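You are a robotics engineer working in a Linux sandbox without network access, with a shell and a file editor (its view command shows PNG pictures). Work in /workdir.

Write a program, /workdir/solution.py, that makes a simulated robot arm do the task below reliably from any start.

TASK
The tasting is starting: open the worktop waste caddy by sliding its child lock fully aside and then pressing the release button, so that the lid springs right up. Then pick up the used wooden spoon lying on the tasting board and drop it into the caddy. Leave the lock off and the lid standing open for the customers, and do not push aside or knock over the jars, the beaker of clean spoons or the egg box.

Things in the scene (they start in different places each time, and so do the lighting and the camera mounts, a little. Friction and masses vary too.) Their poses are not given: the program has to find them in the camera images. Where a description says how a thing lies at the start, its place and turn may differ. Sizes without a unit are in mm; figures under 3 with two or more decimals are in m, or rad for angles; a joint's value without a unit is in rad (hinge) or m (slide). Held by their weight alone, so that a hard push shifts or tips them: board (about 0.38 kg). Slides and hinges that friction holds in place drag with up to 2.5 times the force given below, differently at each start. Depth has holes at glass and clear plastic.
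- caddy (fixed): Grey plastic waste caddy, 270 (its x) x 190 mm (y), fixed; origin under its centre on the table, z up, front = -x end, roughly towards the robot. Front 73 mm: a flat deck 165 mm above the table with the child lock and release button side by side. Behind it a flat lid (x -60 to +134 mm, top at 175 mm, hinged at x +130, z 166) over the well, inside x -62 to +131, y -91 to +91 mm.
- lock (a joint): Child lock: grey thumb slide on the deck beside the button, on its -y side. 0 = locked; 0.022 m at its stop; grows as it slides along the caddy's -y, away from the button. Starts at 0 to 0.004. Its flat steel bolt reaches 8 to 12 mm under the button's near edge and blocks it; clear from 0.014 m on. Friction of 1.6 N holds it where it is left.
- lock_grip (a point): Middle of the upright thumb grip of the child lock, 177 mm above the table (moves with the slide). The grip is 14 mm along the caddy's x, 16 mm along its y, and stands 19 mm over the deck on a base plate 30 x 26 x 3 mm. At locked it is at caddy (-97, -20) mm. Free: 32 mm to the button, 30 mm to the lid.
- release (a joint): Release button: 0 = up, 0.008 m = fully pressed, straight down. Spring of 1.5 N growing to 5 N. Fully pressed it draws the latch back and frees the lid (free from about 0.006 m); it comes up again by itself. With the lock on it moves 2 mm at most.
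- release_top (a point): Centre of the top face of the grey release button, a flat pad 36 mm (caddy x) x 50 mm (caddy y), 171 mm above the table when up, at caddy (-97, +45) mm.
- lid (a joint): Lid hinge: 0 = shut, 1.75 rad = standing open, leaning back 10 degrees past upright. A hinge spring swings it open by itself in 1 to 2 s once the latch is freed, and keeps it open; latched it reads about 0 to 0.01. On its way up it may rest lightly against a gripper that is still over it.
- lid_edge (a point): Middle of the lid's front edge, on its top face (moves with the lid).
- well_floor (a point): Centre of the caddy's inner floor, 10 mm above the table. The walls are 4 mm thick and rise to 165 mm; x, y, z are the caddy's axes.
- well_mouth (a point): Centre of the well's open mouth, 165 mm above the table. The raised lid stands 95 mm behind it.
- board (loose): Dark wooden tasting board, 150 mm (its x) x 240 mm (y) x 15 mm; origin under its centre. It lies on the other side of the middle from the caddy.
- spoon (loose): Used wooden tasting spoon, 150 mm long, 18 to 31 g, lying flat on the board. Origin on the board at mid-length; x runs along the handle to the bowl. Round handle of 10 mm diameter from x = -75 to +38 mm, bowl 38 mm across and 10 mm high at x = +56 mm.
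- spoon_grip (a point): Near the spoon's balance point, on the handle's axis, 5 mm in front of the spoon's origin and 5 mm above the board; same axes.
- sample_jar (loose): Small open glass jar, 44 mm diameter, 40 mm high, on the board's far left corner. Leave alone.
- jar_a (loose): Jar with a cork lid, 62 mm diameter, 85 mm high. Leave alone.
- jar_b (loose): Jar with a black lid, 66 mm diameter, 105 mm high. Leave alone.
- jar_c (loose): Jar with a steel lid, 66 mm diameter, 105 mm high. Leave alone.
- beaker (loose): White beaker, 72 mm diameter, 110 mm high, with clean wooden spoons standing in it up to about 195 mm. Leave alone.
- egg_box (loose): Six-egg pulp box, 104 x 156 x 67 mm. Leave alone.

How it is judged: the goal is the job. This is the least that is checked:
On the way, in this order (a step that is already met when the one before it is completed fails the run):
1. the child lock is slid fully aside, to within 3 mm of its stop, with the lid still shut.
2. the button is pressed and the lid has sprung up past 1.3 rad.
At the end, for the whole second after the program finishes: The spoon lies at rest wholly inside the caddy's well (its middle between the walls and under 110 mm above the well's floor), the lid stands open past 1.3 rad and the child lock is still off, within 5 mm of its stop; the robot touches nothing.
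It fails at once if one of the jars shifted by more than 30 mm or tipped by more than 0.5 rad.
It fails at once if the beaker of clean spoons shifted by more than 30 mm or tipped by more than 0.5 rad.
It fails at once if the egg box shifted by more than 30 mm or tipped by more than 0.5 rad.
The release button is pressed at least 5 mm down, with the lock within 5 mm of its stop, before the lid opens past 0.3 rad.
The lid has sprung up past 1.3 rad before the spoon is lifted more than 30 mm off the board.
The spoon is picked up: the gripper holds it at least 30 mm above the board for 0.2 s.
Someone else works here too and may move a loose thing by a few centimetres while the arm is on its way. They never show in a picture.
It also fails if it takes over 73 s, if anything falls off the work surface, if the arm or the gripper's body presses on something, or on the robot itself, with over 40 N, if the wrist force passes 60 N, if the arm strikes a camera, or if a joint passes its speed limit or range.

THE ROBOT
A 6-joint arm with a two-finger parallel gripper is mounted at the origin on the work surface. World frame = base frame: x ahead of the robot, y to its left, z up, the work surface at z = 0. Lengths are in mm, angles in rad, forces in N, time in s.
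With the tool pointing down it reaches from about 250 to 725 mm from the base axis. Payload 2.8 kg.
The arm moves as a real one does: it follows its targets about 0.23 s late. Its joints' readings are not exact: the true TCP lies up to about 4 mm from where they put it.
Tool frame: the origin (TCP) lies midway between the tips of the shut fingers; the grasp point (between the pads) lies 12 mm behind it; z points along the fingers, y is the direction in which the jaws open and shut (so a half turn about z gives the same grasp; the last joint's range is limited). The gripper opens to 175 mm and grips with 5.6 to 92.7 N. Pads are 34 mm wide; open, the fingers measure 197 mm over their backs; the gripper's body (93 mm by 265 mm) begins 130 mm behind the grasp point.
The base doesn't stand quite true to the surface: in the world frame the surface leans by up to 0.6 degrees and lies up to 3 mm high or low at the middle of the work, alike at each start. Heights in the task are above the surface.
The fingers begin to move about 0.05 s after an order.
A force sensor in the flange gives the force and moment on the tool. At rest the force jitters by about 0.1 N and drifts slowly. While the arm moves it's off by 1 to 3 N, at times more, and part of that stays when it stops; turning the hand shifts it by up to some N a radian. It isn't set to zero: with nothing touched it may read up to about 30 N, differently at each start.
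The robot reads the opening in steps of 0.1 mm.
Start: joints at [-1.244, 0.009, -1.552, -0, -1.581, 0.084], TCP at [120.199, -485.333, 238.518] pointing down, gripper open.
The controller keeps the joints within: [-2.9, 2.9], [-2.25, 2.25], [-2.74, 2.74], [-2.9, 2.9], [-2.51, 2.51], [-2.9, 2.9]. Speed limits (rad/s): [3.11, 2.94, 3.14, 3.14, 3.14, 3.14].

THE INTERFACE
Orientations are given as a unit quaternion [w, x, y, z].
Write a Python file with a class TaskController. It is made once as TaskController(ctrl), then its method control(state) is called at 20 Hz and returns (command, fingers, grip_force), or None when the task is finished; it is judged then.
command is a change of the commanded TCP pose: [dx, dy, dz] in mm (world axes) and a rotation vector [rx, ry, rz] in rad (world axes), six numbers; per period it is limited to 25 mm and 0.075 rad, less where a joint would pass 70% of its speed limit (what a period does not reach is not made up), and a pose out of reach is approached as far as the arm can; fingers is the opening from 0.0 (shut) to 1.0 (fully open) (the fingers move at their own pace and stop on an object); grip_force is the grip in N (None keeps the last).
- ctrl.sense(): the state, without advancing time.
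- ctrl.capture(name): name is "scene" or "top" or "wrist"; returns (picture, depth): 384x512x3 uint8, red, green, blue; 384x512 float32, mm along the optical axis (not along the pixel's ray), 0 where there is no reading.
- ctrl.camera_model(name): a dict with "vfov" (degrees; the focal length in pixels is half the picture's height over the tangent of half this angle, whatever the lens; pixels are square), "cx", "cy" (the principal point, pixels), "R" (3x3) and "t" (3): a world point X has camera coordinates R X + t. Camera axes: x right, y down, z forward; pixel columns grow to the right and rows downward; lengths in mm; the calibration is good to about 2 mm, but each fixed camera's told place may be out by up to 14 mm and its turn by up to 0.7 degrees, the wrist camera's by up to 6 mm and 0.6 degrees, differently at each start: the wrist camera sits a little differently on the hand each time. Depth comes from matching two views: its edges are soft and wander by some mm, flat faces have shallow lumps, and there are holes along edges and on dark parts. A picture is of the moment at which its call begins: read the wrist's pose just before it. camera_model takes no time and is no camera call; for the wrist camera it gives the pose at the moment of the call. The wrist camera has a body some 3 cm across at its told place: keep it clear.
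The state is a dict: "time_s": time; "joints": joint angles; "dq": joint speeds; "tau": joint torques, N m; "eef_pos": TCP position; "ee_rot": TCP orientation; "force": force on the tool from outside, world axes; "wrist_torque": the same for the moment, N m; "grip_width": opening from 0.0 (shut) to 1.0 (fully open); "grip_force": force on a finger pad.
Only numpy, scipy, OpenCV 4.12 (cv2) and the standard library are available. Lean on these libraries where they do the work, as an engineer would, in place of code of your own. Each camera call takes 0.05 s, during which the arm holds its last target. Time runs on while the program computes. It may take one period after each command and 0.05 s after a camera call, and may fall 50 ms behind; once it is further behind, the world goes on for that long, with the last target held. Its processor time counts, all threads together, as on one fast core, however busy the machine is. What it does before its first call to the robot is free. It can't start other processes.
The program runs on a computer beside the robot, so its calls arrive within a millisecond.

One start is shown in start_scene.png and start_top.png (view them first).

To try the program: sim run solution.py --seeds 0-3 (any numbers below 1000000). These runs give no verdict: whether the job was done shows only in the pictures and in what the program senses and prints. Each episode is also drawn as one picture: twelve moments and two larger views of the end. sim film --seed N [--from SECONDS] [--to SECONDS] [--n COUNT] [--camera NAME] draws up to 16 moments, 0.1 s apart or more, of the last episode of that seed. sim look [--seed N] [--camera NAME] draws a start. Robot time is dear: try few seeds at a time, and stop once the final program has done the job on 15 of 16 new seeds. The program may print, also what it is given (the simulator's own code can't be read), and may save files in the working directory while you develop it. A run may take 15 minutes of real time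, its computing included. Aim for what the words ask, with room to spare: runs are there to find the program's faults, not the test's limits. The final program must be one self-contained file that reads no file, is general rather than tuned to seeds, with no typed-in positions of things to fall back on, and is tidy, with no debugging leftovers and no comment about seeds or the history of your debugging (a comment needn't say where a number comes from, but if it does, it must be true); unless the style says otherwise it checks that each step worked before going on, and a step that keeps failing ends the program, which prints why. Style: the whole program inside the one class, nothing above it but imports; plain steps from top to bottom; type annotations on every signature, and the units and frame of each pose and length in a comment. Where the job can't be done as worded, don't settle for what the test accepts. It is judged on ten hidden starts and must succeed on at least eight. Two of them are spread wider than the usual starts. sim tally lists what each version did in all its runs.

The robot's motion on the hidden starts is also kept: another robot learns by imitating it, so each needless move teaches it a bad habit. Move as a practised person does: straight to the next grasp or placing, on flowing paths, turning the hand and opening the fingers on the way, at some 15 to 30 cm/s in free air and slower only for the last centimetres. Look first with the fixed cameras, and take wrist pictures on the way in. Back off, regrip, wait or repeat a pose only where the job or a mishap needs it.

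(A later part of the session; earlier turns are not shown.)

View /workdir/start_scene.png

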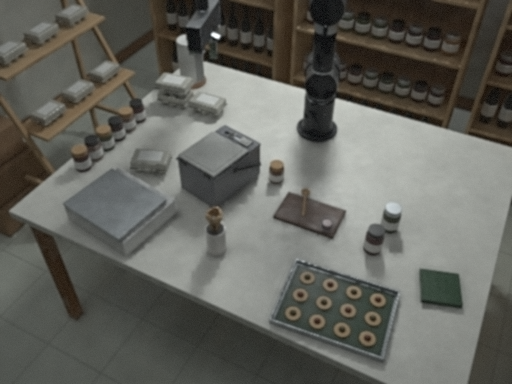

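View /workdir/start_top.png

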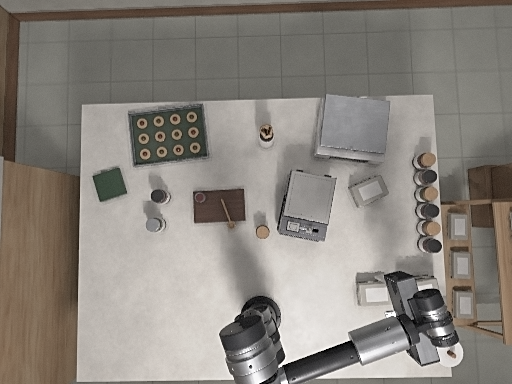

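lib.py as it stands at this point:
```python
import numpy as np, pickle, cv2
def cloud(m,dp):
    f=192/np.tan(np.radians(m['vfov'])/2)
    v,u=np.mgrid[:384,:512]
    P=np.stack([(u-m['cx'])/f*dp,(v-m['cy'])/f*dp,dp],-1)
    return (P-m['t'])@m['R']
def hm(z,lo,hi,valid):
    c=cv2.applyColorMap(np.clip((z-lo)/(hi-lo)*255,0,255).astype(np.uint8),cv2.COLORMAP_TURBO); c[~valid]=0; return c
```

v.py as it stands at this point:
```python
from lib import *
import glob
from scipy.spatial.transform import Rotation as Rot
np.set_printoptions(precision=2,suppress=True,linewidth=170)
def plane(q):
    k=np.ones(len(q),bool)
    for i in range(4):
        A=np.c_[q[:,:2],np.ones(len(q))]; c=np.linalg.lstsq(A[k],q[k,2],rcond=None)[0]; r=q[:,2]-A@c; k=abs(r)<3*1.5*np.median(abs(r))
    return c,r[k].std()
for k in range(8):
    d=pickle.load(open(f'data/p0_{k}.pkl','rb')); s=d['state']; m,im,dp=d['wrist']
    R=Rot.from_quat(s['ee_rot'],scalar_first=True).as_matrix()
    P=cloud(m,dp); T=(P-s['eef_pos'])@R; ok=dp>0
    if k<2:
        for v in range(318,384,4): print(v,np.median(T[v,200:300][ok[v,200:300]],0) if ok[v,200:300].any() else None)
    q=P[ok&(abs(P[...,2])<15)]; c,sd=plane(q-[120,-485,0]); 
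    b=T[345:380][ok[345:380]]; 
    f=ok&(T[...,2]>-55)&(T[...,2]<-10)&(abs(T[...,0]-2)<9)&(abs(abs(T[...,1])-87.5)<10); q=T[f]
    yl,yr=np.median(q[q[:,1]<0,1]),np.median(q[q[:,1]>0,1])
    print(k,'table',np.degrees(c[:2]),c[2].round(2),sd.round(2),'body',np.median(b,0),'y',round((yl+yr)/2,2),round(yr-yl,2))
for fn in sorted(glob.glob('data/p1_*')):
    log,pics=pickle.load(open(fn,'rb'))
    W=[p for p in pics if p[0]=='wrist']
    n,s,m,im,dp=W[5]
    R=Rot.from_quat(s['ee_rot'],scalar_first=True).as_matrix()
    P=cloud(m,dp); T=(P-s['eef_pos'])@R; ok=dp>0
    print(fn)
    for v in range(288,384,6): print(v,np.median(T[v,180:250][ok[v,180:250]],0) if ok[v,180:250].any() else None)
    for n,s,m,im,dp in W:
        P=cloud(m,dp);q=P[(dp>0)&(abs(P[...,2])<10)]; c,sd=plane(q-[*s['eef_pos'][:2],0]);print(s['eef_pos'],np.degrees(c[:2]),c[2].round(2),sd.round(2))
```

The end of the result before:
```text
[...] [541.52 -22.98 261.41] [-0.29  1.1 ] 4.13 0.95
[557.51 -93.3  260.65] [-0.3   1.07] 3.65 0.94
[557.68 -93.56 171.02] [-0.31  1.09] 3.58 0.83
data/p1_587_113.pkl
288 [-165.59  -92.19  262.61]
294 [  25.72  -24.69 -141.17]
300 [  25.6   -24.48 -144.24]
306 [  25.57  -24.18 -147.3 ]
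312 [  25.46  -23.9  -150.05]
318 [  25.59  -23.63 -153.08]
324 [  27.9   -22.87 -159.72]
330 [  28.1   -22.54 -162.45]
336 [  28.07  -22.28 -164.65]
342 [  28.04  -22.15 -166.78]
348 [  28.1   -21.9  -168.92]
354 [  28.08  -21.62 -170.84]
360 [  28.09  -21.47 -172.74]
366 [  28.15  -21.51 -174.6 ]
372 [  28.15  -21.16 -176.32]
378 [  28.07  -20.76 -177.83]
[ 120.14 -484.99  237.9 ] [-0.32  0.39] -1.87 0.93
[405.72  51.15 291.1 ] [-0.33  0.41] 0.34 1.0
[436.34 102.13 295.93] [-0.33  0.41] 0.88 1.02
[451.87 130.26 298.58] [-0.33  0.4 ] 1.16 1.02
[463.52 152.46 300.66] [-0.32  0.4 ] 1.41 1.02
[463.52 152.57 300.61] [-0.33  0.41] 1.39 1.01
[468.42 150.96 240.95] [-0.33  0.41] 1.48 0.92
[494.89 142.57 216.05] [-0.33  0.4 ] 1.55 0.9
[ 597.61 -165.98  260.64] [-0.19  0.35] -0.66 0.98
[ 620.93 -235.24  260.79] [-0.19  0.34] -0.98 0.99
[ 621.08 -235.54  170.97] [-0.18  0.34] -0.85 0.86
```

```bash
cd /workdir; cat > v.py <<'E'
from lib import *
import glob
from scipy.spatial.transform import Rotation as Rot
np.set_printoptions(precision=2,suppress=True,linewidth=170)
crops=[];Y=[]
for k in range(8):
    d=pickle.load(open(f'data/p0_{k}.pkl','rb')); s=d['state']; m,im,dp=d['wrist']
    R=Rot.from_quat(s['ee_rot'],scalar_first=True).as_matrix()
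    P=cloud(m,dp); T=(P-s['eef_pos'])@R; ok=dp>0
    f=192/np.tan(np.radians(m['vfov'])/2)
    g=im.astype(float).mean(-1)
    zs=[]
    for v in range(215,245,3):
        row=g[v]; bg=np.median(row[160:400]); 
        def edge(r):
            i=np.argmax(r<0.55*bg); lo=r[i+1:i+4].mean(); hi=r[max(i-6,0):i-2].mean(); t=(lo+hi)/2; i=np.argmax(r<t); return i-1+(r[i-1]-t)/(r[i-1]-r[i])
        ul=170-edge(row[170::-1]); ur=400+edge(row[400:])
        D=174.9*f/(ur-ul); p=np.array([((ul+ur)/2-m['cx'])/f*D,(v-m['cy'])/f*D,D]); zs.append(((p-m['t'])@m['R']-s['eef_pos'])@R)
    zs=np.array(zs)
    col=g[300:340,200:300].mean(1); t=(col[:12].mean()+col[-10:].mean())/2; i=np.argmax(col<t); ve=300+i-1+(col[i-1]-t)/(col[i-1]-col[i])
    xb=np.median(T[330:345,200:300][ok[330:345,200:300]][:,0]); ray=np.array([0,(ve-m['cy'])/f,1])@m['R']@R; o=(-m['R'].T@m['t']-s['eef_pos'])@R
    e=o+ray*(xb-o[0])/ray[0]
    ff=ok&(T[...,2]>-90)&(T[...,2]<-15)&(abs(abs(T[...,1])-94)<2.5)&(T[...,0]>8); 
    print(k,'tip y,z',np.median(zs,0)[1:],zs[:,2].std().round(2),'body edge',e[[0,2]],'tab',np.median(P[200:300,200:400,2]).round(2),'fx',np.percentile(T[ok&(T[...,2]>-70)&(T[...,2]<-15)&(abs(T[...,0])<28)][:,0],[80,90,95]))
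    if k<4: crops.append(np.hstack([cv2.resize(im[190:270,a:a+80,::-1],None,fx=5,fy=5,interpolation=cv2.INTER_NEAREST) for a in (80,410)]))
    m,im,dp=d['top']; i=im.astype(np.float32); w=np.median(i[240:280,150:330].reshape(-1,3),0); i=i/w
    Y.append(cv2.resize(hm((i[...,1]-i[...,2])[140:260,140:370],-0.05,0.3,np.ones((120,230),bool)),None,fx=2,fy=2,interpolation=cv2.INTER_NEAREST))
cv2.imwrite('a.png',np.vstack([np.hstack(crops[:2]),np.hstack(crops[2:])]))
cv2.imwrite('b.png',np.vstack([np.hstack(Y[:4]),np.hstack(Y[4:])]))
# kinematics
from scipy.optimize import least_squares
Q=[];X=[]
for fn in glob.glob('data/p1_*'):
    log,_=pickle.load(open(fn,'rb')); Q+=[l[0]['joints'] for l in log]; X+=[l[0]['eef_pos'] for l in log]
Q=np.array(Q);X=np.array(X); r=np.hypot(X[:,0],X[:,1])
print(Q.min(0),Q.max(0))
a=Q[:,1]; b=Q[:,1]-Q[:,2]
lat=-X[:,0]*np.sin(Q[:,0])+X[:,1]*np.cos(Q[:,0]); rad=X[:,0]*np.cos(Q[:,0])+X[:,1]*np.sin(Q[:,0]); print('lat',lat.mean(),lat.std())
for nm,b in(('-',Q[:,1]-Q[:,2]),('+',Q[:,1]+Q[:,2])):
    A=np.c_[np.sin(a),np.cos(a),np.sin(b),np.cos(b),np.ones(len(a))]
    for y in(rad,X[:,2]):
        c=np.linalg.lstsq(A,y,rcond=None)[0]; print(nm,c,(A@c-y).std())
E
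python3 v.py
```

View /workdir/a.png

View /workdir/b.png

```text
0 tip y,z [-4.54 -3.65] 0.07 body edge [  30.44 -161.74] tab 3.36 fx [15.27 16.36 16.96]
1 tip y,z [ 1.11 -1.97] 0.14 body edge [  28.1  -159.49] tab -0.57 fx [13.33 14.57 15.08]
2 tip y,z [ 0.6  -4.39] 0.1 body edge [  29.34 -162.3 ] tab 3.16 fx [14.3  15.58 16.03]
3 tip y,z [-0.71 -5.38] 0.56 body edge [  32.8  -163.14] tab 2.71 fx [17.39 18.87 19.22]
4 tip y,z [-0.24  1.58] 0.14 body edge [  34.03 -168.89] tab -4.55 fx [18.87 20.03 20.6 ]
5 tip y,z [ 1.28 -7.16] 0.08 body edge [  32.2  -164.95] tab 5.49 fx [16.94 18.11 18.56]
6 tip y,z [ 1.18 -0.82] 0.99 body edge [  36.8  -168.19] tab -1.05 fx [21.64 23.05 23.59]
7 tip y,z [-1.6  -4.58] 2.36 body edge [  32.68 -162.41] tab 4.18 fx [17.11 18.3  18.91]
[-1.24 -0.59 -1.97 -0.   -1.76 -0.63] [ 0.7   0.51 -0.91  0.   -1.46  1.04]
lat -41.78106399547469 0.08072914076244943
- [351.21   2.17 482.18  -0.76  10.84] 0.7015720470426609
- [   0.01  351.36    1.47  495.32 -119.29] 0.008116124338845933
+ [402.25  46.01   6.71 -28.09 455.89] 1.3147985657990542
+ [-849.18 1341.28  337.68  423.52 -767.82] 7.664431295795834
```

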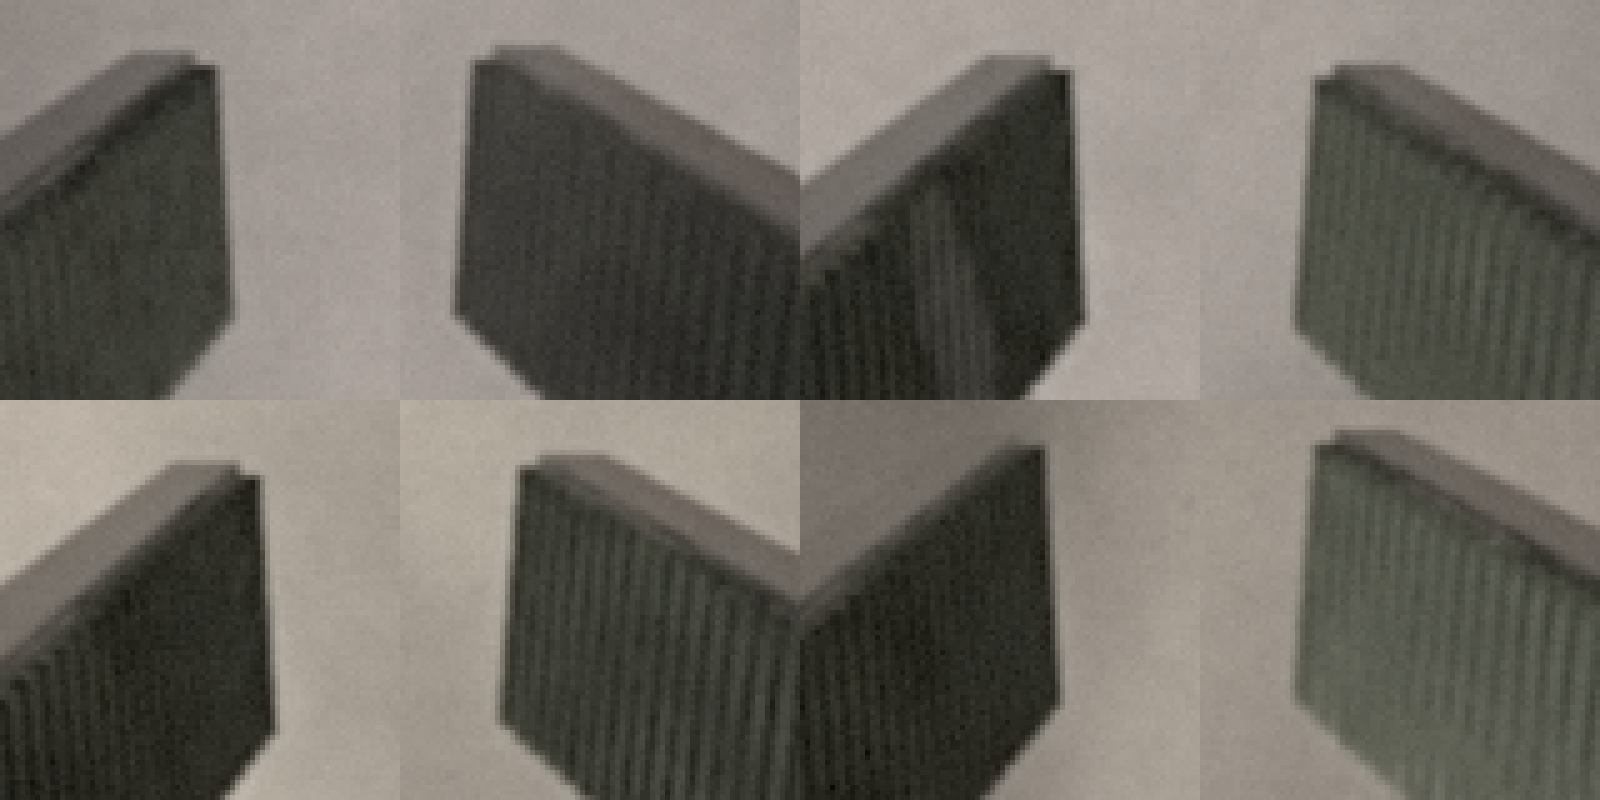

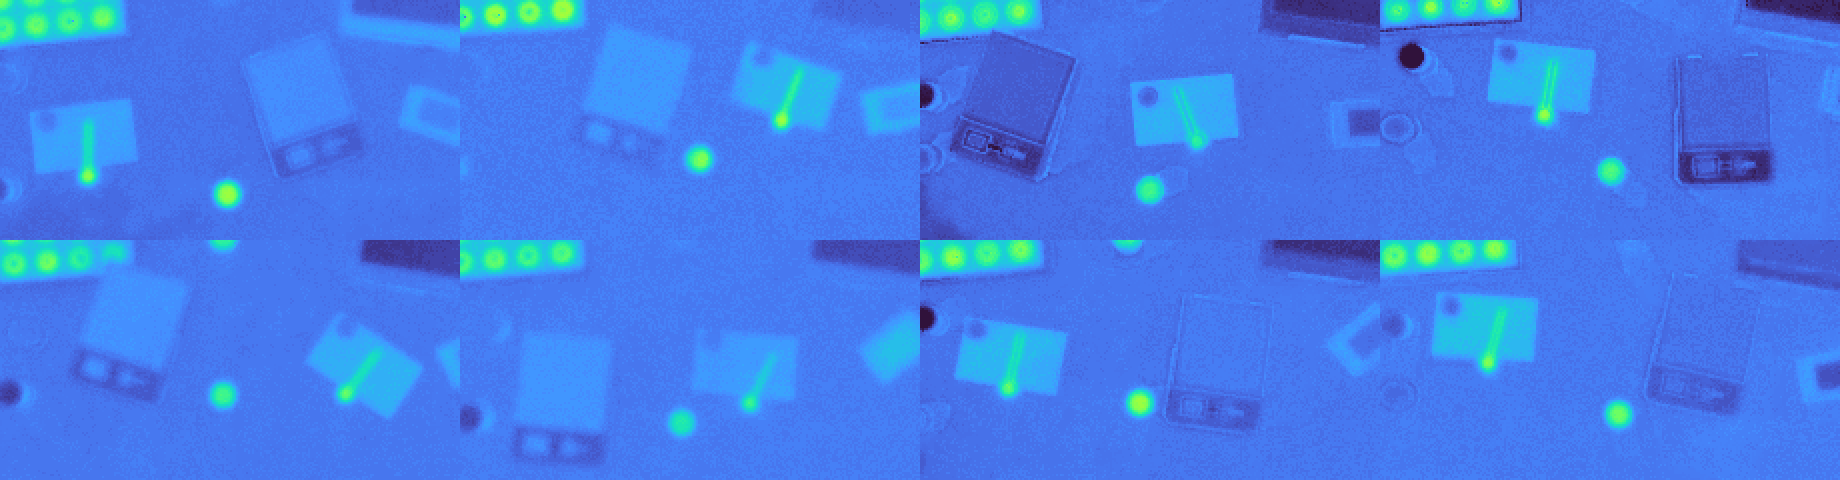

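```bash
cd /workdir; cat > solution.py <<'E'
from collections.abc import Callable, Generator, Iterable
from typing import Any

import cv2
import numpy as np
from scipy.interpolate import BPoly
from scipy.spatial.transform import Rotation


class TaskController:
    """Unlocks and opens the waste caddy, then drops the used spoon into it.

    Lengths are in mm, angles in rad, forces in N and times in s. Points and turns are in the
    world frame unless a comment names the caddy, spoon or tool frame. Each step is a generator
    that yields one command per period.
    """

    Command = tuple[np.ndarray, float, float]
    Steps = Generator[Command, None, Any]
    Pose = tuple[np.ndarray, float]  # origin (mm) and yaw (rad), world frame

    PERIOD = 0.05  # s
    TRIES = 3
    UP = np.array([0.0, 0.0, 1.0])

    # Motion of the TCP.
    CRUISE = 260.0  # mm/s
    CREEP = 12.0  # mm/s, up to a contact
    ACCELERATION = 600.0  # mm/s^2
    BRAKING = 400.0  # mm/s^2
    TURN_RATE = 1.0  # rad/s

    # Gripper; mm in the tool frame.
    FULL_OPENING = 175.0
    SPOON_OPENING = 44.0
    FINGER_THICKNESS = 11.0
    FINGER_HALF_WIDTH = 17.0
    PAD_END = -2.5  # z at which the pads are seen to end
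    GRIP_FORCE = 25.0  # N

    # Caddy; mm in the caddy frame.
    DECK_Z = 165.0
    BUTTON = np.array([-97.0, 45.0, 171.0])  # centre of its top face when up
    BUTTON_STROKE = 8.0
    LOCK_OFF_Y = -42.0  # middle of the thumb grip at its stop
    LOCK_HALF_LENGTH = 8.0
    WELL_X = 34.5  # middle of the well
    # The fingers lean so that only one edge of their tips sinks into the deck with the button.
    LEAN = 0.17  # rad
    TIP_X = -90.0  # TCP over the deck; puts that edge well inside the button's outline
    STOP_FORCE = 9.0  # N, more than the lock's drag or the button's spring

    # Spoon; mm in the spoon frame.
    GRIP_X = 5.0
    TIP_CLEARANCE = 1.2  # fingertips over the board
    MAP_SCALE = 1.5  # mm per pixel of the flattened pictures in which the spoon is sought

    def __init__(self, ctrl: Any) -> None:
        self.ctrl = ctrl
        self.spoon_shape = self.draw_spoon()
        self.state = ctrl.sense()
        self.position = np.array(self.state["eef_pos"])  # commanded TCP, mm
        self.turn = self.hand_turn()  # commanded orientation
        self.velocity = np.zeros(3)  # commanded, mm/s
        self.opening = self.FULL_OPENING  # commanded, mm
        self.command_time = self.state["time_s"]
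        self.camera_error = np.zeros(3)  # seen minus true place of the fingertips, mm, tool frame
        self.caddy: TaskController.Pose
        self.spoon: TaskController.Pose
        self.lock_y: float  # middle of the thumb grip, mm, caddy frame
        self.steps = self.run()

    def control(self, state: dict) -> Command | None:
        self.state = state
        try:
            return next(self.steps, None)
        except RuntimeError as reason:
            print(f"Stopped: {reason}")
            return None

    # ---------------------------------------------------------------- the job

    def run(self) -> Steps:
        self.survey_table()
        self.calibrate_wrist_camera()
        yield from self.approach_deck()
        yield from self.slide_lock()
        yield from self.press_button()
        yield from self.pick_spoon()
        yield from self.drop_spoon()
        print("Done: the lock is off, the lid is open and the spoon is in the caddy.")

    def approach_deck(self) -> Steps:
        """Swings round to the caddy, shutting the fingers, and measures the deck on the way in."""
        self.opening = 0.0
        view = self.on_caddy(-135, 5, 240)
        halfway = (self.position + view) / 2
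        halfway[:2] *= max(1.0, 380 / np.linalg.norm(halfway[:2]))  # mm from the base axis
        yield from self.travel([halfway + 20 * self.UP, view], self.deck_turn(), end_speed=130, leave=45)
        for _ in range(self.TRIES):
            if self.measure_deck():
                return
            yield from self.travel([view], self.deck_turn())
            yield from self.settle()
        raise RuntimeError("the wrist camera cannot make out the lock and the button.")

    def slide_lock(self) -> Steps:
        """Pushes the thumb grip aside with the shut fingers until its stop is felt."""
        reach = self.LOCK_HALF_LENGTH + self.FINGER_THICKNESS  # grip's middle to TCP, touching
        push_z = 176.0  # caddy frame: over the lock's plate and the button, under the grip's top
        stop_y = self.LOCK_OFF_Y + reach
        for _ in range(self.TRIES):
            start_y = self.lock_y + reach + 7
            start = self.on_caddy(self.TIP_X, start_y, push_z)
            yield from self.travel([start + 50 * self.UP, start + 25 * self.UP, start], self.deck_turn())
            yield from self.settle(within=4.0)
            stop = self.on_caddy(self.TIP_X, stop_y, push_z)
            felt = yield from self.push_to_stop(stop, speed=50)
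            at_stop = felt and abs(self.in_caddy(self.state["eef_pos"])[1] - stop_y) < 4

            over_button = self.on_caddy(self.TIP_X, self.BUTTON[1], 182)
            yield from self.travel([self.on_caddy(self.TIP_X, 0, 186), over_button + 12 * self.UP, over_button], speed=160)
            self.measure_lock()
            if at_stop and self.lock_y < self.LOCK_OFF_Y + 3:
                return
            print("The lock is not at its stop; sliding it again.")
            yield from self.look_at_deck_again()
        raise RuntimeError("the child lock does not reach its stop.")

    def press_button(self) -> Steps:
        """Presses the button home and sees the lid start to rise as the fingers leave."""
        for _ in range(self.TRIES):
            edge_drop = self.FINGER_HALF_WIDTH * np.sin(self.LEAN)  # leading edge under the TCP
            home = self.on_caddy(self.TIP_X, self.BUTTON[1], self.BUTTON[2] - self.BUTTON_STROKE + edge_drop)
            yield from self.settle(within=5.0)
            felt = yield from self.push_to_stop(home, speed=40)
            yield from self.travel([home + 32 * self.UP], end_speed=150)
            if felt and self.lid_has_left_seat():
                return
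            print("The lid has not sprung up; pressing again.")
            yield from self.travel([home + 16 * self.UP])
        raise RuntimeError("the lid does not open when the button is pressed.")

    def pick_spoon(self) -> Steps:
        """Arcs over to the spoon, follows it with the wrist camera on the way down and grips it."""
        self.opening = self.SPOON_OPENING
        side = np.sign(self.in_caddy(self.spoon[0])[1])
        route = [self.position + 50 * self.UP, self.on_caddy(self.TIP_X, side * 160, 260), self.over_spoon(260)]
        yield from self.travel([*route, self.over_spoon(150)], self.spoon_turn(), end_speed=200, leave=50)
        for _ in range(self.TRIES):
            yield from self.descend_on_spoon()
            self.opening = 0.0
            yield from self.wait_for_lid()
            yield from self.wait_for_fingers()
            if self.holds_spoon():
                yield from self.travel([self.position + 45 * self.UP], end_speed=self.CRUISE)
                if self.holds_spoon():
                    return
            print("The spoon is not in the fingers; trying again.")
            self.opening = self.SPOON_OPENING
            yield from self.wait_for_fingers()
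            yield from self.travel([self.over_spoon(150)])
        raise RuntimeError("the spoon cannot be picked up.")

    def descend_on_spoon(self) -> Steps:
        """Brings the open fingers down astride the handle, aiming anew after each picture."""
        stages = [(95.0, 170.0), (32.0, 100.0)]  # height over the board (mm), speed there (mm/s)
        stage = 0
        for _ in range(4 * self.TRIES):
            before = self.spoon[0]
            if not self.measure_spoon():
                yield from self.travel([self.over_spoon(190)], self.spoon_turn())
                yield from self.settle()
                stage = 0
                continue
            if stage == len(stages):
                if np.linalg.norm((self.spoon[0] - before)[:2]) < 8:
                    break
                print("The spoon has been moved; following it.")
                yield from self.travel([self.over_spoon(55)], self.spoon_turn())
                yield from self.settle(within=10.0)
                continue
            height, speed = stages[stage]
            midway = (self.position[2] - self.spoon[0][2] + height) / 2
            yield from self.travel([self.over_spoon(midway), self.over_spoon(height)], self.spoon_turn(), end_speed=speed)
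            stage += 1
        else:
            raise RuntimeError("the wrist camera cannot keep track of the spoon.")
        yield from self.travel([self.over_spoon(15), self.over_spoon(self.TIP_CLEARANCE)], self.spoon_turn(), speed=100)
        yield from self.settle(within=1.5)

    def wait_for_lid(self) -> Steps:
        """Goes on as soon as the scene camera sees the lid standing open."""
        for _ in range(40):
            yield from self.hold()
            if self.lid_angle() > 1.45:
                return
        raise RuntimeError("the lid has not come right up.")

    def drop_spoon(self) -> Steps:
        """Carries the spoon in past the open lid, lets it go under the rim and sees it land."""
        yaw = self.nearest_yaw(self.caddy[1], self.spoon_yaw_of_hand())
        turn = self.downward(self.caddy[1])
        x = self.WELL_X + self.GRIP_X * np.cos(self.spoon[1] - self.spoon_yaw_of_hand())
        side = np.sign(self.in_caddy(self.position)[1])
        route = [self.over_spoon(220), self.on_caddy(x, side * 230, 245), self.on_caddy(x, side * 80, 225)]
        yield from self.travel(route, turn, end_speed=230)
        if not self.holds_spoon():
            raise RuntimeError("the spoon slipped out on the way to the caddy.")
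        yield from self.travel([self.on_caddy(x, 0, 215), self.on_caddy(x, 0, 170), self.on_caddy(x, 0, 125)], turn)
        yield from self.settle(within=5.0)
        self.opening = self.SPOON_OPENING
        yield from self.wait_for_fingers()
        yield from self.travel([self.on_caddy(x, 0, 225)])
        yield from self.settle(within=5.0)
        for _ in range(self.TRIES):
            if self.spoon_is_in_well():
                return
            yield from self.hold()
        raise RuntimeError("the spoon was let go in the well but cannot be seen on its floor.")

    def look_at_deck_again(self) -> Steps:
        yield from self.travel([self.position + 40 * self.UP, self.on_caddy(-135, 5, 240)])
        yield from self.settle()
        if not self.measure_deck():
            raise RuntimeError("the wrist camera cannot make out the lock and the button.")

    # ---------------------------------------------------------------- motion

    def travel(self, points: list[np.ndarray], turn: Rotation | None = None, speed: float = CRUISE,
               end_speed: float = 0.0, leave: float = 0.0) -> Steps:
        """Follows the Bezier curve with these control points (mm), carrying on the present motion.

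        The hand comes round to `turn` on the way. Speeds are in mm/s. The move is handed over
        to the next one `leave` mm before its end.
        """
        lead = min(0.2 * np.linalg.norm(self.velocity), np.linalg.norm(points[-1] - self.position) / 3)
        heading = self.velocity / max(np.linalg.norm(self.velocity), 1e-9)
        controls = np.array([self.position, self.position + lead * heading, *points])
        curve = BPoly(controls[:, None], [0, 1])(np.linspace(0, 1, 150))
        arc = np.r_[0, np.cumsum(np.linalg.norm(np.diff(curve, axis=0), axis=1))]
        length = max(arc[-1] - leave, 1e-3)
        first_turn = self.turn
        swing = np.zeros(3) if turn is None else (turn * first_turn.inv()).as_rotvec()
        speed = min(speed, self.TURN_RATE * length / max(np.linalg.norm(swing), 1e-9))
        pace, done = np.linalg.norm(self.velocity), 0.0
        while done < length:
            # Time lost to a picture is made up, as far as one period allows.
            elapsed = np.clip(self.ctrl.sense()["time_s"] - self.command_time, self.PERIOD, 1.5 * self.PERIOD)
            braked = np.sqrt(end_speed**2 + 2 * self.BRAKING * max(arc[-1] - done - pace * self.PERIOD / 2, 0.1))
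            pace = min(speed, braked, pace + self.ACCELERATION * self.PERIOD)
            done += pace * min(elapsed, 24 / pace)
            place = np.array([np.interp(done, arc, axis) for axis in curve.T])
            index = np.clip(np.searchsorted(arc, done), 1, len(arc) - 1)
            heading = (curve[index] - curve[index - 1]) / max(arc[index] - arc[index - 1], 1e-9)
            place = place + heading * max(done - arc[-1], 0) * (end_speed > 0)
            self.velocity = pace * heading
            yield self.command(place, Rotation.from_rotvec(swing * min(done / length, 1)) * first_turn)
        if end_speed == 0 and leave == 0:
            self.velocity = np.zeros(3)

    def push_to_stop(self, stop: np.ndarray, speed: float) -> Generator[Command, None, bool]:
        """Pushes straight towards a hard stop expected at this TCP place; says whether it was felt."""
        direction = (stop - self.position) / np.linalg.norm(stop - self.position)
        unloaded = np.array(self.state["force"])
        legs = [(stop - 3 * direction, speed), (stop + 7 * direction, self.CREEP)]
        for goal, pace in legs:
            for command in self.travel([goal], speed=pace, end_speed=self.CREEP):
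                yield command
                if (unloaded - self.state["force"]) @ direction > self.STOP_FORCE:
                    self.velocity = np.zeros(3)
                    yield self.command(self.state["eef_pos"] - direction, self.turn)
                    return True
        self.velocity = np.zeros(3)
        return False

    def settle(self, within: float = 2.0) -> Steps:
        """Lets the lagging arm come within this distance (mm) of its target."""
        for _ in range(12):
            if np.linalg.norm(self.state["eef_pos"] - self.position) < within:
                return
            yield from self.hold()

    def wait_for_fingers(self) -> Steps:
        """Waits until the fingers have reached their opening or bear on something."""
        for _ in range(20):
            yield from self.hold()
            arrived = abs(self.state["grip_width"] * self.FULL_OPENING - self.opening) < 4
            if arrived or (self.opening == 0 and self.state["grip_force"] > self.GRIP_FORCE / 2):
                return

    def hold(self) -> Steps:
        self.velocity = np.zeros(3)
        yield self.command(self.position, self.turn)

    def command(self, position: np.ndarray, turn: Rotation) -> Command:
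        """The command that moves the TCP's target to this pose."""
        change = np.r_[position - self.position, (turn * self.turn.inv()).as_rotvec()]
        self.position, self.turn = position, turn
        self.command_time = self.ctrl.sense()["time_s"]
        return change, self.opening / self.FULL_OPENING, self.GRIP_FORCE

    def holds_spoon(self) -> bool:
        return 6 < self.state["grip_width"] * self.FULL_OPENING < 16

    # ---------------------------------------------------------------- frames

    def on_caddy(self, x: float, y: float, z: float) -> np.ndarray:
        """World point for a point in the caddy frame."""
        return self.caddy[0] + self.about_z(self.caddy[1]) @ [x, y, z]

    def in_caddy(self, points: np.ndarray) -> np.ndarray:
        """Caddy-frame points for world points."""
        return (points - self.caddy[0]) @ self.about_z(self.caddy[1])

    def over_spoon(self, height: float) -> np.ndarray:
        """World point this high (mm) over the board at the spoon's balance point."""
        return self.spoon[0] + self.about_z(self.spoon[1]) @ [self.GRIP_X, 0, height]

    def hand_turn(self) -> Rotation:
        return Rotation.from_quat(self.ctrl.sense()["ee_rot"], scalar_first=True)

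    def deck_turn(self) -> Rotation:
        return self.downward(self.caddy[1], self.LEAN)

    def spoon_turn(self) -> Rotation:
        return self.downward(self.spoon_yaw_of_hand())

    def spoon_yaw_of_hand(self) -> float:
        return self.nearest_yaw(self.spoon[1], self.caddy[1])

    @staticmethod
    def nearest_yaw(yaw: float, near: float) -> float:
        """Of `yaw` and its half turn, the one closer to `near`."""
        return near + (yaw - near + np.pi / 2) % np.pi - np.pi / 2

    @staticmethod
    def downward(yaw: float, lean: float = 0.0) -> Rotation:
        """Tool pointing down with its x at this yaw, the fingertips leaning that way by `lean`."""
        return Rotation.from_euler("ZYX", [yaw, -lean, np.pi])

    @staticmethod
    def about_z(yaw: float) -> np.ndarray:
        return Rotation.from_euler("z", yaw).as_matrix()

    # ---------------------------------------------------------------- perception

    def look(self, camera: str) -> tuple[np.ndarray, np.ndarray, np.ndarray]:
        """Picture, world point of each pixel (mm, NaN without depth) and 3x4 projection matrix."""
        model = self.ctrl.camera_model(camera)
        rotation, shift = np.array(model["R"]), np.array(model["t"])
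        if camera == "wrist":
            shift = shift + rotation @ self.hand_turn().apply(self.camera_error)
        picture, depth = self.ctrl.capture(camera)
        focal = len(depth) / 2 / np.tan(np.radians(model["vfov"]) / 2)
        lens = np.array([[focal, 0, model["cx"]], [0, focal, model["cy"]], [0, 0, 1]])
        rows, columns = np.indices(depth.shape, dtype=np.float32)
        depth = np.where(depth > 0, depth, np.float32(np.nan))
        to_world = np.c_[rotation.T @ np.linalg.inv(lens), -rotation.T @ shift]
        points = cv2.transform(cv2.merge([columns * depth, rows * depth, depth]), to_world)
        return picture, points, lens @ np.c_[rotation, shift]

    def survey_table(self) -> None:
        """Finds the caddy and the spoon roughly, with the top camera."""
        picture, points, projection = self.look("top")
        x, y, z = points.transpose(2, 0, 1)
        in_reach = (x > 200) & (np.hypot(x, y) < 900) & (z > -60)
        table = self.fit_plane(points[in_reach & (z < np.median(z[in_reach]) + 25)][::5])
        height = z - (table[0] * x + table[1] * y + table[2])

        tops = self.blobs(in_reach & (height > 150) & (height < 200), points)
        for top in sorted(tops, key=len, reverse=True):
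            centre, sides, degrees = cv2.minAreaRect(top[:, :2].copy())
            if abs(max(sides) - 270) < 40 and abs(min(sides) - 190) < 40:
                break
        else:
            raise RuntimeError("the top camera does not see the caddy.")
        yaw = np.radians(degrees) + (np.pi / 2 if sides[1] > sides[0] else 0)
        self.caddy = np.array([*centre, 0.0]), self.nearest_yaw(yaw, np.arctan2(centre[1], centre[0]))

        colour = picture / np.median(picture[in_reach & (abs(height) < 5)], axis=0)
        brown = (colour[..., 0] > 1.1 * colour[..., 1]) & (colour[..., 1] < 0.7)
        boards = self.blobs(in_reach & brown & (abs(height - 15) < 15), points)
        if not boards:
            raise RuntimeError("the top camera does not see the tasting board.")
        board = np.median(max(boards, key=len), axis=0)
        spoon = self.match_spoon(picture, height < 45, projection, board, np.arange(0, 2 * np.pi, 0.1))
        if spoon is None:
            raise RuntimeError("the top camera does not see the spoon on the board.")
        self.spoon = np.r_[spoon[0][:2], 15.0], spoon[1]

    def calibrate_wrist_camera(self) -> None:
        """Finds how far the wrist camera misplaces the fingertips, while they stand wide open."""
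        picture, points, projection = self.look("wrist")
        tcp, axes = self.ctrl.sense()["eef_pos"], self.hand_turn().as_matrix()
        local = (points - tcp) @ axes  # tool frame
        half = self.ctrl.sense()["grip_width"] * self.FULL_OPENING / 2
        fingers = local[(abs(local[..., 2] + 42) < 28) & (abs(local[..., 0]) < 28) & (abs(abs(local[..., 1]) - half) < 18)]
        error_x = np.percentile(fingers[:, 0], 95) - self.FINGER_HALF_WIDTH
        pads = fingers[abs(fingers[:, 0] - error_x) < 10, 1]
        error_y = (np.median(pads[pads < 0]) + np.median(pads[pads > 0])) / 2

        # The dark pads' ends are a known width apart, so their gap in the picture gives their distance.
        grey = cv2.cvtColor(picture, cv2.COLOR_RGB2GRAY).astype(np.float32)
        along, across = np.meshgrid(np.linspace(-10, 10, 15), np.arange(-7, 7, 0.1))
        gap = 0.0
        for side in (-1, 1):
            samples = np.dstack([error_x + along, error_y + side * (half + across), np.full_like(along, self.PAD_END)])
            pixels = cv2.perspectiveTransform(samples @ axes.T + tcp, projection).astype(np.float32)
            profile = cv2.remap(grey, pixels, None, cv2.INTER_LINEAR).mean(axis=1)
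            darkening = profile[:-10] - profile[10:]
            gap += half + across[5 + darkening.argmax(), 0]
        distance = projection[2] @ [*tcp, 1]
        error_z = distance * (2 * half / gap - 1)
        self.camera_error = np.clip([error_x, error_y, error_z], -9, 9)

    def measure_deck(self) -> bool:
        """Refines the caddy's pose and the lock's place from a wrist picture of the deck."""
        points = self.look("wrist")[1]
        local = self.in_caddy(points)
        x, y, z = local.transpose(2, 0, 1)
        near = (abs(x + 90) < 90) & (abs(y) < 140) & (abs(z - 172) < 24)
        front = local[near & (x < -70)]
        if len(front) < 2000:
            return False
        deck = self.fit_plane(front[abs(front[:, 2] - np.percentile(front[:, 2], 30)) < 3][::4])
        rise = z - (deck[0] * x + deck[1] * y + deck[2])
        buttons = [blob for blob in self.blobs(near & (abs(rise - 6) < 3), points, trim=5)
                   if self.has_size(blob, 50, 36)]
        grips = [blob for blob in self.blobs(near & (rise > 14), points, trim=5) if self.has_size(blob, 16, 14)]
        for button in buttons:
            centre = np.array(cv2.minAreaRect(button[:, :2].copy())[0])
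            for grip in grips:
                offset = centre - grip[:, :2].mean(axis=0)
                yaw = np.arctan2(-offset[0], offset[1])
                if 58 < np.linalg.norm(offset) < 94 and abs(yaw - self.caddy[1]) < 0.15:
                    yaw = (yaw + self.caddy[1]) / 2
                    deck_z = self.caddy[0][2] + deck @ [*self.in_caddy(np.r_[centre, 0])[:2], 1]
                    origin = np.r_[centre, deck_z] - self.about_z(yaw) @ [*self.BUTTON[:2], self.DECK_Z]
                    self.caddy = origin, yaw
                    self.lock_y = self.in_caddy(grip.mean(axis=0))[1]
                    return True
        return False

    def measure_lock(self) -> None:
        """Updates the thumb grip's place from a wrist picture, if it is in view."""
        local = self.in_caddy(self.look("wrist")[1])
        x, y, z = local.transpose(2, 0, 1)
        on_track = (abs(x - self.BUTTON[0]) < 14) & (abs(y + 31) < 26) & (abs(z - 184) < 5)
        for grip in self.blobs(on_track, local, trim=5):
            if self.has_size(grip, 16, 14):
                self.lock_y = grip[:, 1].mean()

    def lid_has_left_seat(self) -> bool:
        """Whether the wrist camera finds the lid's front part gone from where it lies when shut."""
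        x, y, z = self.in_caddy(self.look("wrist")[1]).transpose(2, 0, 1)
        seated = (abs(x + 35) < 20) & (abs(y) < 70) & (abs(z - 175) < 4)
        return seated.sum() < 1000

    def lid_angle(self) -> float:
        """The raised lid's angle, from the slope of its face in the scene camera; 0 if not seen."""
        local = self.in_caddy(self.look("scene")[1])
        x, y, z = local.transpose(2, 0, 1)
        face = local[(abs(x - 110) < 110) & (abs(y) < 60) & (abs(z - 275) < 55)]
        if len(face) < 60:
            return 0.0
        return np.pi / 2 + np.arctan(self.fit_plane(face[:, ::-1])[0])

    def measure_spoon(self) -> bool:
        """Updates the spoon's pose, and the height of what it lies on, from a wrist picture."""
        picture, points, projection = self.look("wrist")
        origin, yaw = self.spoon
        low = ~(points[..., 2] > origin[2] + 30)
        spoon = self.match_spoon(picture, low, projection, origin, yaw + np.arange(-8, 9) * 0.04)
        if spoon is None:
            spoon = self.match_spoon(picture, low, projection, origin, np.arange(0, 2 * np.pi, 0.1))
        if spoon is None:
            return False
        x, y, z = ((points[::2, ::2] - spoon[0]) @ self.about_z(spoon[1])).transpose(2, 0, 1)  # spoon frame
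        beside = z[(abs(x) < 25) & (abs(abs(y) - 22) < 10) & (abs(z) < 30)]
        if len(beside) < 50:
            return False
        self.spoon = spoon[0] + np.median(beside) * self.UP, spoon[1]
        return True

    def spoon_is_in_well(self) -> bool:
        """Whether the wrist camera sees the spoon's yellow wood down in the well."""
        picture, points, _ = self.look("wrist")
        x, y, z = self.in_caddy(points).transpose(2, 0, 1)
        inside = (abs(x - self.WELL_X) < 96) & (abs(y) < 91) & (z > 0) & (z < 110)
        if not inside.any():
            return False
        yellowness = picture[inside][:, 1] / (picture[inside][:, 2] + 1.0)
        return (yellowness > 1.2 * np.median(yellowness)).sum() > 300

    def match_spoon(self, picture: np.ndarray, low: np.ndarray, projection: np.ndarray,
                    near: np.ndarray, yaws: Iterable[float]) -> Pose | None:
        """The spoon's pose on the level of `near`, by matching its outline to what is yellow."""
        yellow = picture[..., 1].astype(np.float32) - picture[..., 2]
        yellow = np.where(low, yellow, np.median(yellow[::4, ::4]))
        size = np.array(self.spoon_shape.shape[::-1]) + 120  # pixels; 90 mm of search each way
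        best_score, best = 0.5, None
        for yaw in yaws:
            axes = self.about_z(yaw)[:, :2] * self.MAP_SCALE
            corner = near + 6 * self.UP - axes @ (size - 1) / 2
            to_picture = projection @ np.r_[np.c_[axes, corner], [[0, 0, 1]]]
            flat = cv2.warpPerspective(yellow, to_picture, size, flags=cv2.INTER_LINEAR | cv2.WARP_INVERSE_MAP,
                                       borderMode=cv2.BORDER_REPLICATE)
            _, score, _, place = cv2.minMaxLoc(cv2.matchTemplate(flat, self.spoon_shape, cv2.TM_CCOEFF_NORMED))
            if score > best_score:
                best_score, best = score, (near + axes @ (np.array(place) - 60), yaw)
        self.score = best_score
        return best

    def draw_spoon(self) -> np.ndarray:
        """The spoon seen from above, centred on its origin, with its x to the right."""
        y, x = np.mgrid[-20:21, -57:58] * self.MAP_SCALE
        shape = ((abs(y) < 5) & (x > -75) & (x < 40)) | (np.hypot(x - 56, y) < 19)
        return cv2.GaussianBlur(shape.astype(np.float32), (0, 0), 1.2)

    @staticmethod
    def blobs(mask: np.ndarray, points: np.ndarray, trim: int = 1) -> list[np.ndarray]:
        """The points of each connected patch of the mask, less parts under `trim` pixels wide."""
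        solid = cv2.morphologyEx(mask.astype(np.uint8), cv2.MORPH_CLOSE, np.ones((3, 3), np.uint8))
        solid = cv2.morphologyEx(solid, cv2.MORPH_OPEN, np.ones((trim, trim), np.uint8))
        count, labels, stats, _ = cv2.connectedComponentsWithStats(solid)
        points, labels = points[mask].astype(np.float32), labels[mask]
        return [points[labels == label] for label in range(1, count) if stats[label, cv2.CC_STAT_AREA] > 60]

    @staticmethod
    def has_size(points: np.ndarray, length: float, width: float) -> bool:
        """Whether the points, seen from above, fill about this rectangle (mm)."""
        sides = cv2.minAreaRect(points[:, :2].copy())[1]
        return abs(max(sides) - length) < 8 and abs(min(sides) - width) < 8

    @staticmethod
    def fit_plane(points: np.ndarray) -> np.ndarray:
        """(a, b, c) of the plane z = a x + b y + c through most of the points."""
        terms = np.c_[points[:, :2], np.ones(len(points))]
        keep = np.ones(len(points), bool)
        for _ in range(5):
            plane = np.linalg.lstsq(terms[keep], points[keep, 2], rcond=None)[0]
            misfit = abs(terms @ plane - points[:, 2])
            keep = misfit <= 3 * np.median(misfit)
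        return plane
E
cat > off.py <<'E'
import pickle,glob,time,numpy as np,cv2
cv2.setNumThreads(1)
from solution import TaskController as T
np.set_printoptions(precision=2,suppress=True,linewidth=170)
class Fake:
    def __init__(s): s.d={}
    def set(s,n,st,m,im,dp): s.st=st; s.d[n]=(m,im,dp)
    def sense(s): return s.st
    def camera_model(s,n): return s.d[n][0]
    def capture(s,n): return s.d[n][1:]
def tm(f):
    t=time.process_time(); r=f(); return r,round((time.process_time()-t)*1000)
if __name__=='__main__':
  for k in range(8):
    d=pickle.load(open(f'data/p0_{k}.pkl','rb')); c=Fake()
    for n in('top','wrist'): c.set(n,d['state'],*d[n])
    t=T(c); print(k,tm(t.survey_table),tm(t.calibrate_wrist_camera),t.caddy[0],round(t.caddy[1],3),t.spoon[0],round(t.spoon[1],2),round(t.score,2),'rel',t.in_caddy(t.spoon[0]),'cal',t.camera_error)
  for fn in sorted(glob.glob('data/p1_*')):
    log,pics=pickle.load(open(fn,'rb')); c=Fake(); c.set(*pics[0]); c.set(*pics[1]); t=T(c); t.survey_table(); t.calibrate_wrist_camera(); c0=t.caddy; print(fn,c0,t.spoon)
    for p in pics[2:9]:
        c.set(*p); t.caddy=c0; r=tm(t.measure_deck); print(r,t.caddy[0],round(t.caddy[1],3),getattr(t,'lock_y',None))
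    for p in pics[9:12]:
        c.set(*p); print(tm(t.measure_spoon),t.spoon,t.score)
E
OPENBLAS_NUM_THREADS=1 python3 off.py
```

```text
0 (None, 119) (None, 12) [ 542.66 -145.55    0.  ] 0.297 [455.12 350.39  15.  ] 3.1 0.85 rel [ 61.63 499.82  15.  ] cal [-0.03 -4.34 -1.01]
1 (None, 112) (None, 13) [588.56 113.87   0.  ] -0.272 [ 599.05 -245.74   15.  ] 2.8 0.84 rel [ 106.81 -343.54   15.  ] cal [-1.92  0.79  0.73]
2 (None, 106) (None, 12) [569.59 269.81   0.  ] -0.341 [538.62 -99.37  15.  ] 3.5 0.86 rel [  94.15 -358.3    15.  ] cal [-0.97  0.96 -2.01]
3 (None, 105) (None, 13) [ 515.18 -241.42    0.  ] 0.064 [572.76 151.01  15.  ] 3.0 0.86 rel [ 82.43 387.98  15.  ] cal [ 2.22 -0.56 -3.01]
4 (None, 109) (None, 12) [580.87 223.02   0.  ] -0.303 [ 497.23 -296.06   15.  ] 2.5 0.84 rel [  75.13 -520.38   15.  ] cal [ 3.6  -0.34  4.43]
5 (None, 109) (None, 13) [442.07 244.54   0.  ] -0.076 [ 485.59 -186.39   15.  ] 2.7 0.84 rel [  76.11 -426.39   15.  ] cal [ 1.56  1.3  -4.98]
6 (None, 107) (None, 13) [ 504.1  -156.18    0.  ] -0.163 [518.22 307.02  15.  ] 2.9 0.86 rel [-61.44 459.32  15.  ] cal [6.6  1.1  1.75]
7 (None, 107) (None, 11) [ 564.38 -194.31    0.  ] -0.189 [573.19 280.98  15.  ] 2.9 0.85 rel [-80.63 468.48  15.  ] cal [ 1.92 -2.03 -2.01]
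data/p1_544_-144.pkl (array([ 545.96, -144.89,    0.  ]), np.float64(0.31429878171058556)) (array([457.59, 349.77,  15.  ]), np.float64(3.1))
(True, 17) [ 549.7  -163.39    1.83] 0.308 -23.361592211554775
(True, 16) [ 549.58 -163.13    1.46] 0.315 -23.303824930830576
(True, 18) [ 549.24 -163.      1.39] 0.322 -22.436277055384068
(True, 16) [ 549.32 -163.96    1.31] 0.318 -21.90058552523231
(True, 18) [ 549.39 -164.08    1.4 ] 0.317 -21.82675890875792
(True, 15) [ 549.8  -164.17    1.34] 0.324 -20.665085368075943
(True, 17) [ 550.1  -163.67    1.49] 0.328 -21.842543549790765
(True, 28) (array([459.06, 327.27,  21.45]), np.float64(3.14)) 0.9370976686477661
(True, 25) (array([460.56, 327.27,  21.6 ]), np.float64(3.14)) 0.9814234972000122
(True, 30) (array([462.05, 325.77,  21.45]), np.float64(3.14)) 0.9787945747375488
data/p1_568_270.pkl (array([568.81, 270.32,   0.  ]), np.float64(-0.33761292613097993)) (array([538.52, -99.67,  15.  ]), np.float64(3.5))
(True, 15) [554.68 273.86   5.9 ] -0.335 -25.341726555902213
(True, 15) [554.47 273.62   5.66] -0.332 -24.052659910454395
(True, 16) [555.34 273.97   5.46] -0.327 -24.374826712606552
(True, 19) [555.62 273.17   5.38] -0.33 -23.990051747324102
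(True, 17) [555.52 274.04   5.36] -0.329 -24.258037544665562
(True, 18) [555.73 273.21   5.36] -0.328 -23.7707139678603
(True, 16) [556.12 273.08   5.68] -0.319 -26.619593132379197
(True, 28) (array([531.82, -99.23,  15.86]), np.float64(3.54)) 0.7803389430046082
(True, 27) (array([528.49, -98.88,  16.89]), np.float64(3.5)) 0.9676486253738403
(True, 29) (array([ 529.01, -100.28,   16.95]), np.float64(3.5)) 0.969021201133728
data/p1_587_113.pkl (array([587.64, 114.36,   0.  ]), np.float64(-0.3075853853661734)) (array([ 598.42, -245.84,   15.  ]), np.float64(2.8000000000000003))
(True, 15) [568.67 109.98   1.48] -0.293 -24.276578857805927
(True, 19) [568.29 108.97   1.74] -0.29 -22.129894756370767
(True, 19) [568.34 109.25   1.96] -0.285 -22.12821895087084
(True, 18) [568.61 108.76   2.12] -0.287 -21.744294665384313
(True, 20) [568.5  109.04   2.14] -0.286 -22.109197196753144
(True, 21) [568.8  109.43   2.23] -0.282 -21.605141097656876
(True, 21) [569.53 111.42   2.58] -0.282 -24.141395442155364
(True, 27) (array([ 579.76, -248.05,   14.37]), np.float64(2.7600000000000002)) 0.7464706301689148
(True, 28) (array([ 578.34, -247.55,   14.72]), np.float64(2.8000000000000003)) 0.971979558467865
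(True, 33) (array([ 578.34, -247.55,   14.96]), np.float64(2.8000000000000003)) 0.9683793783187866
```

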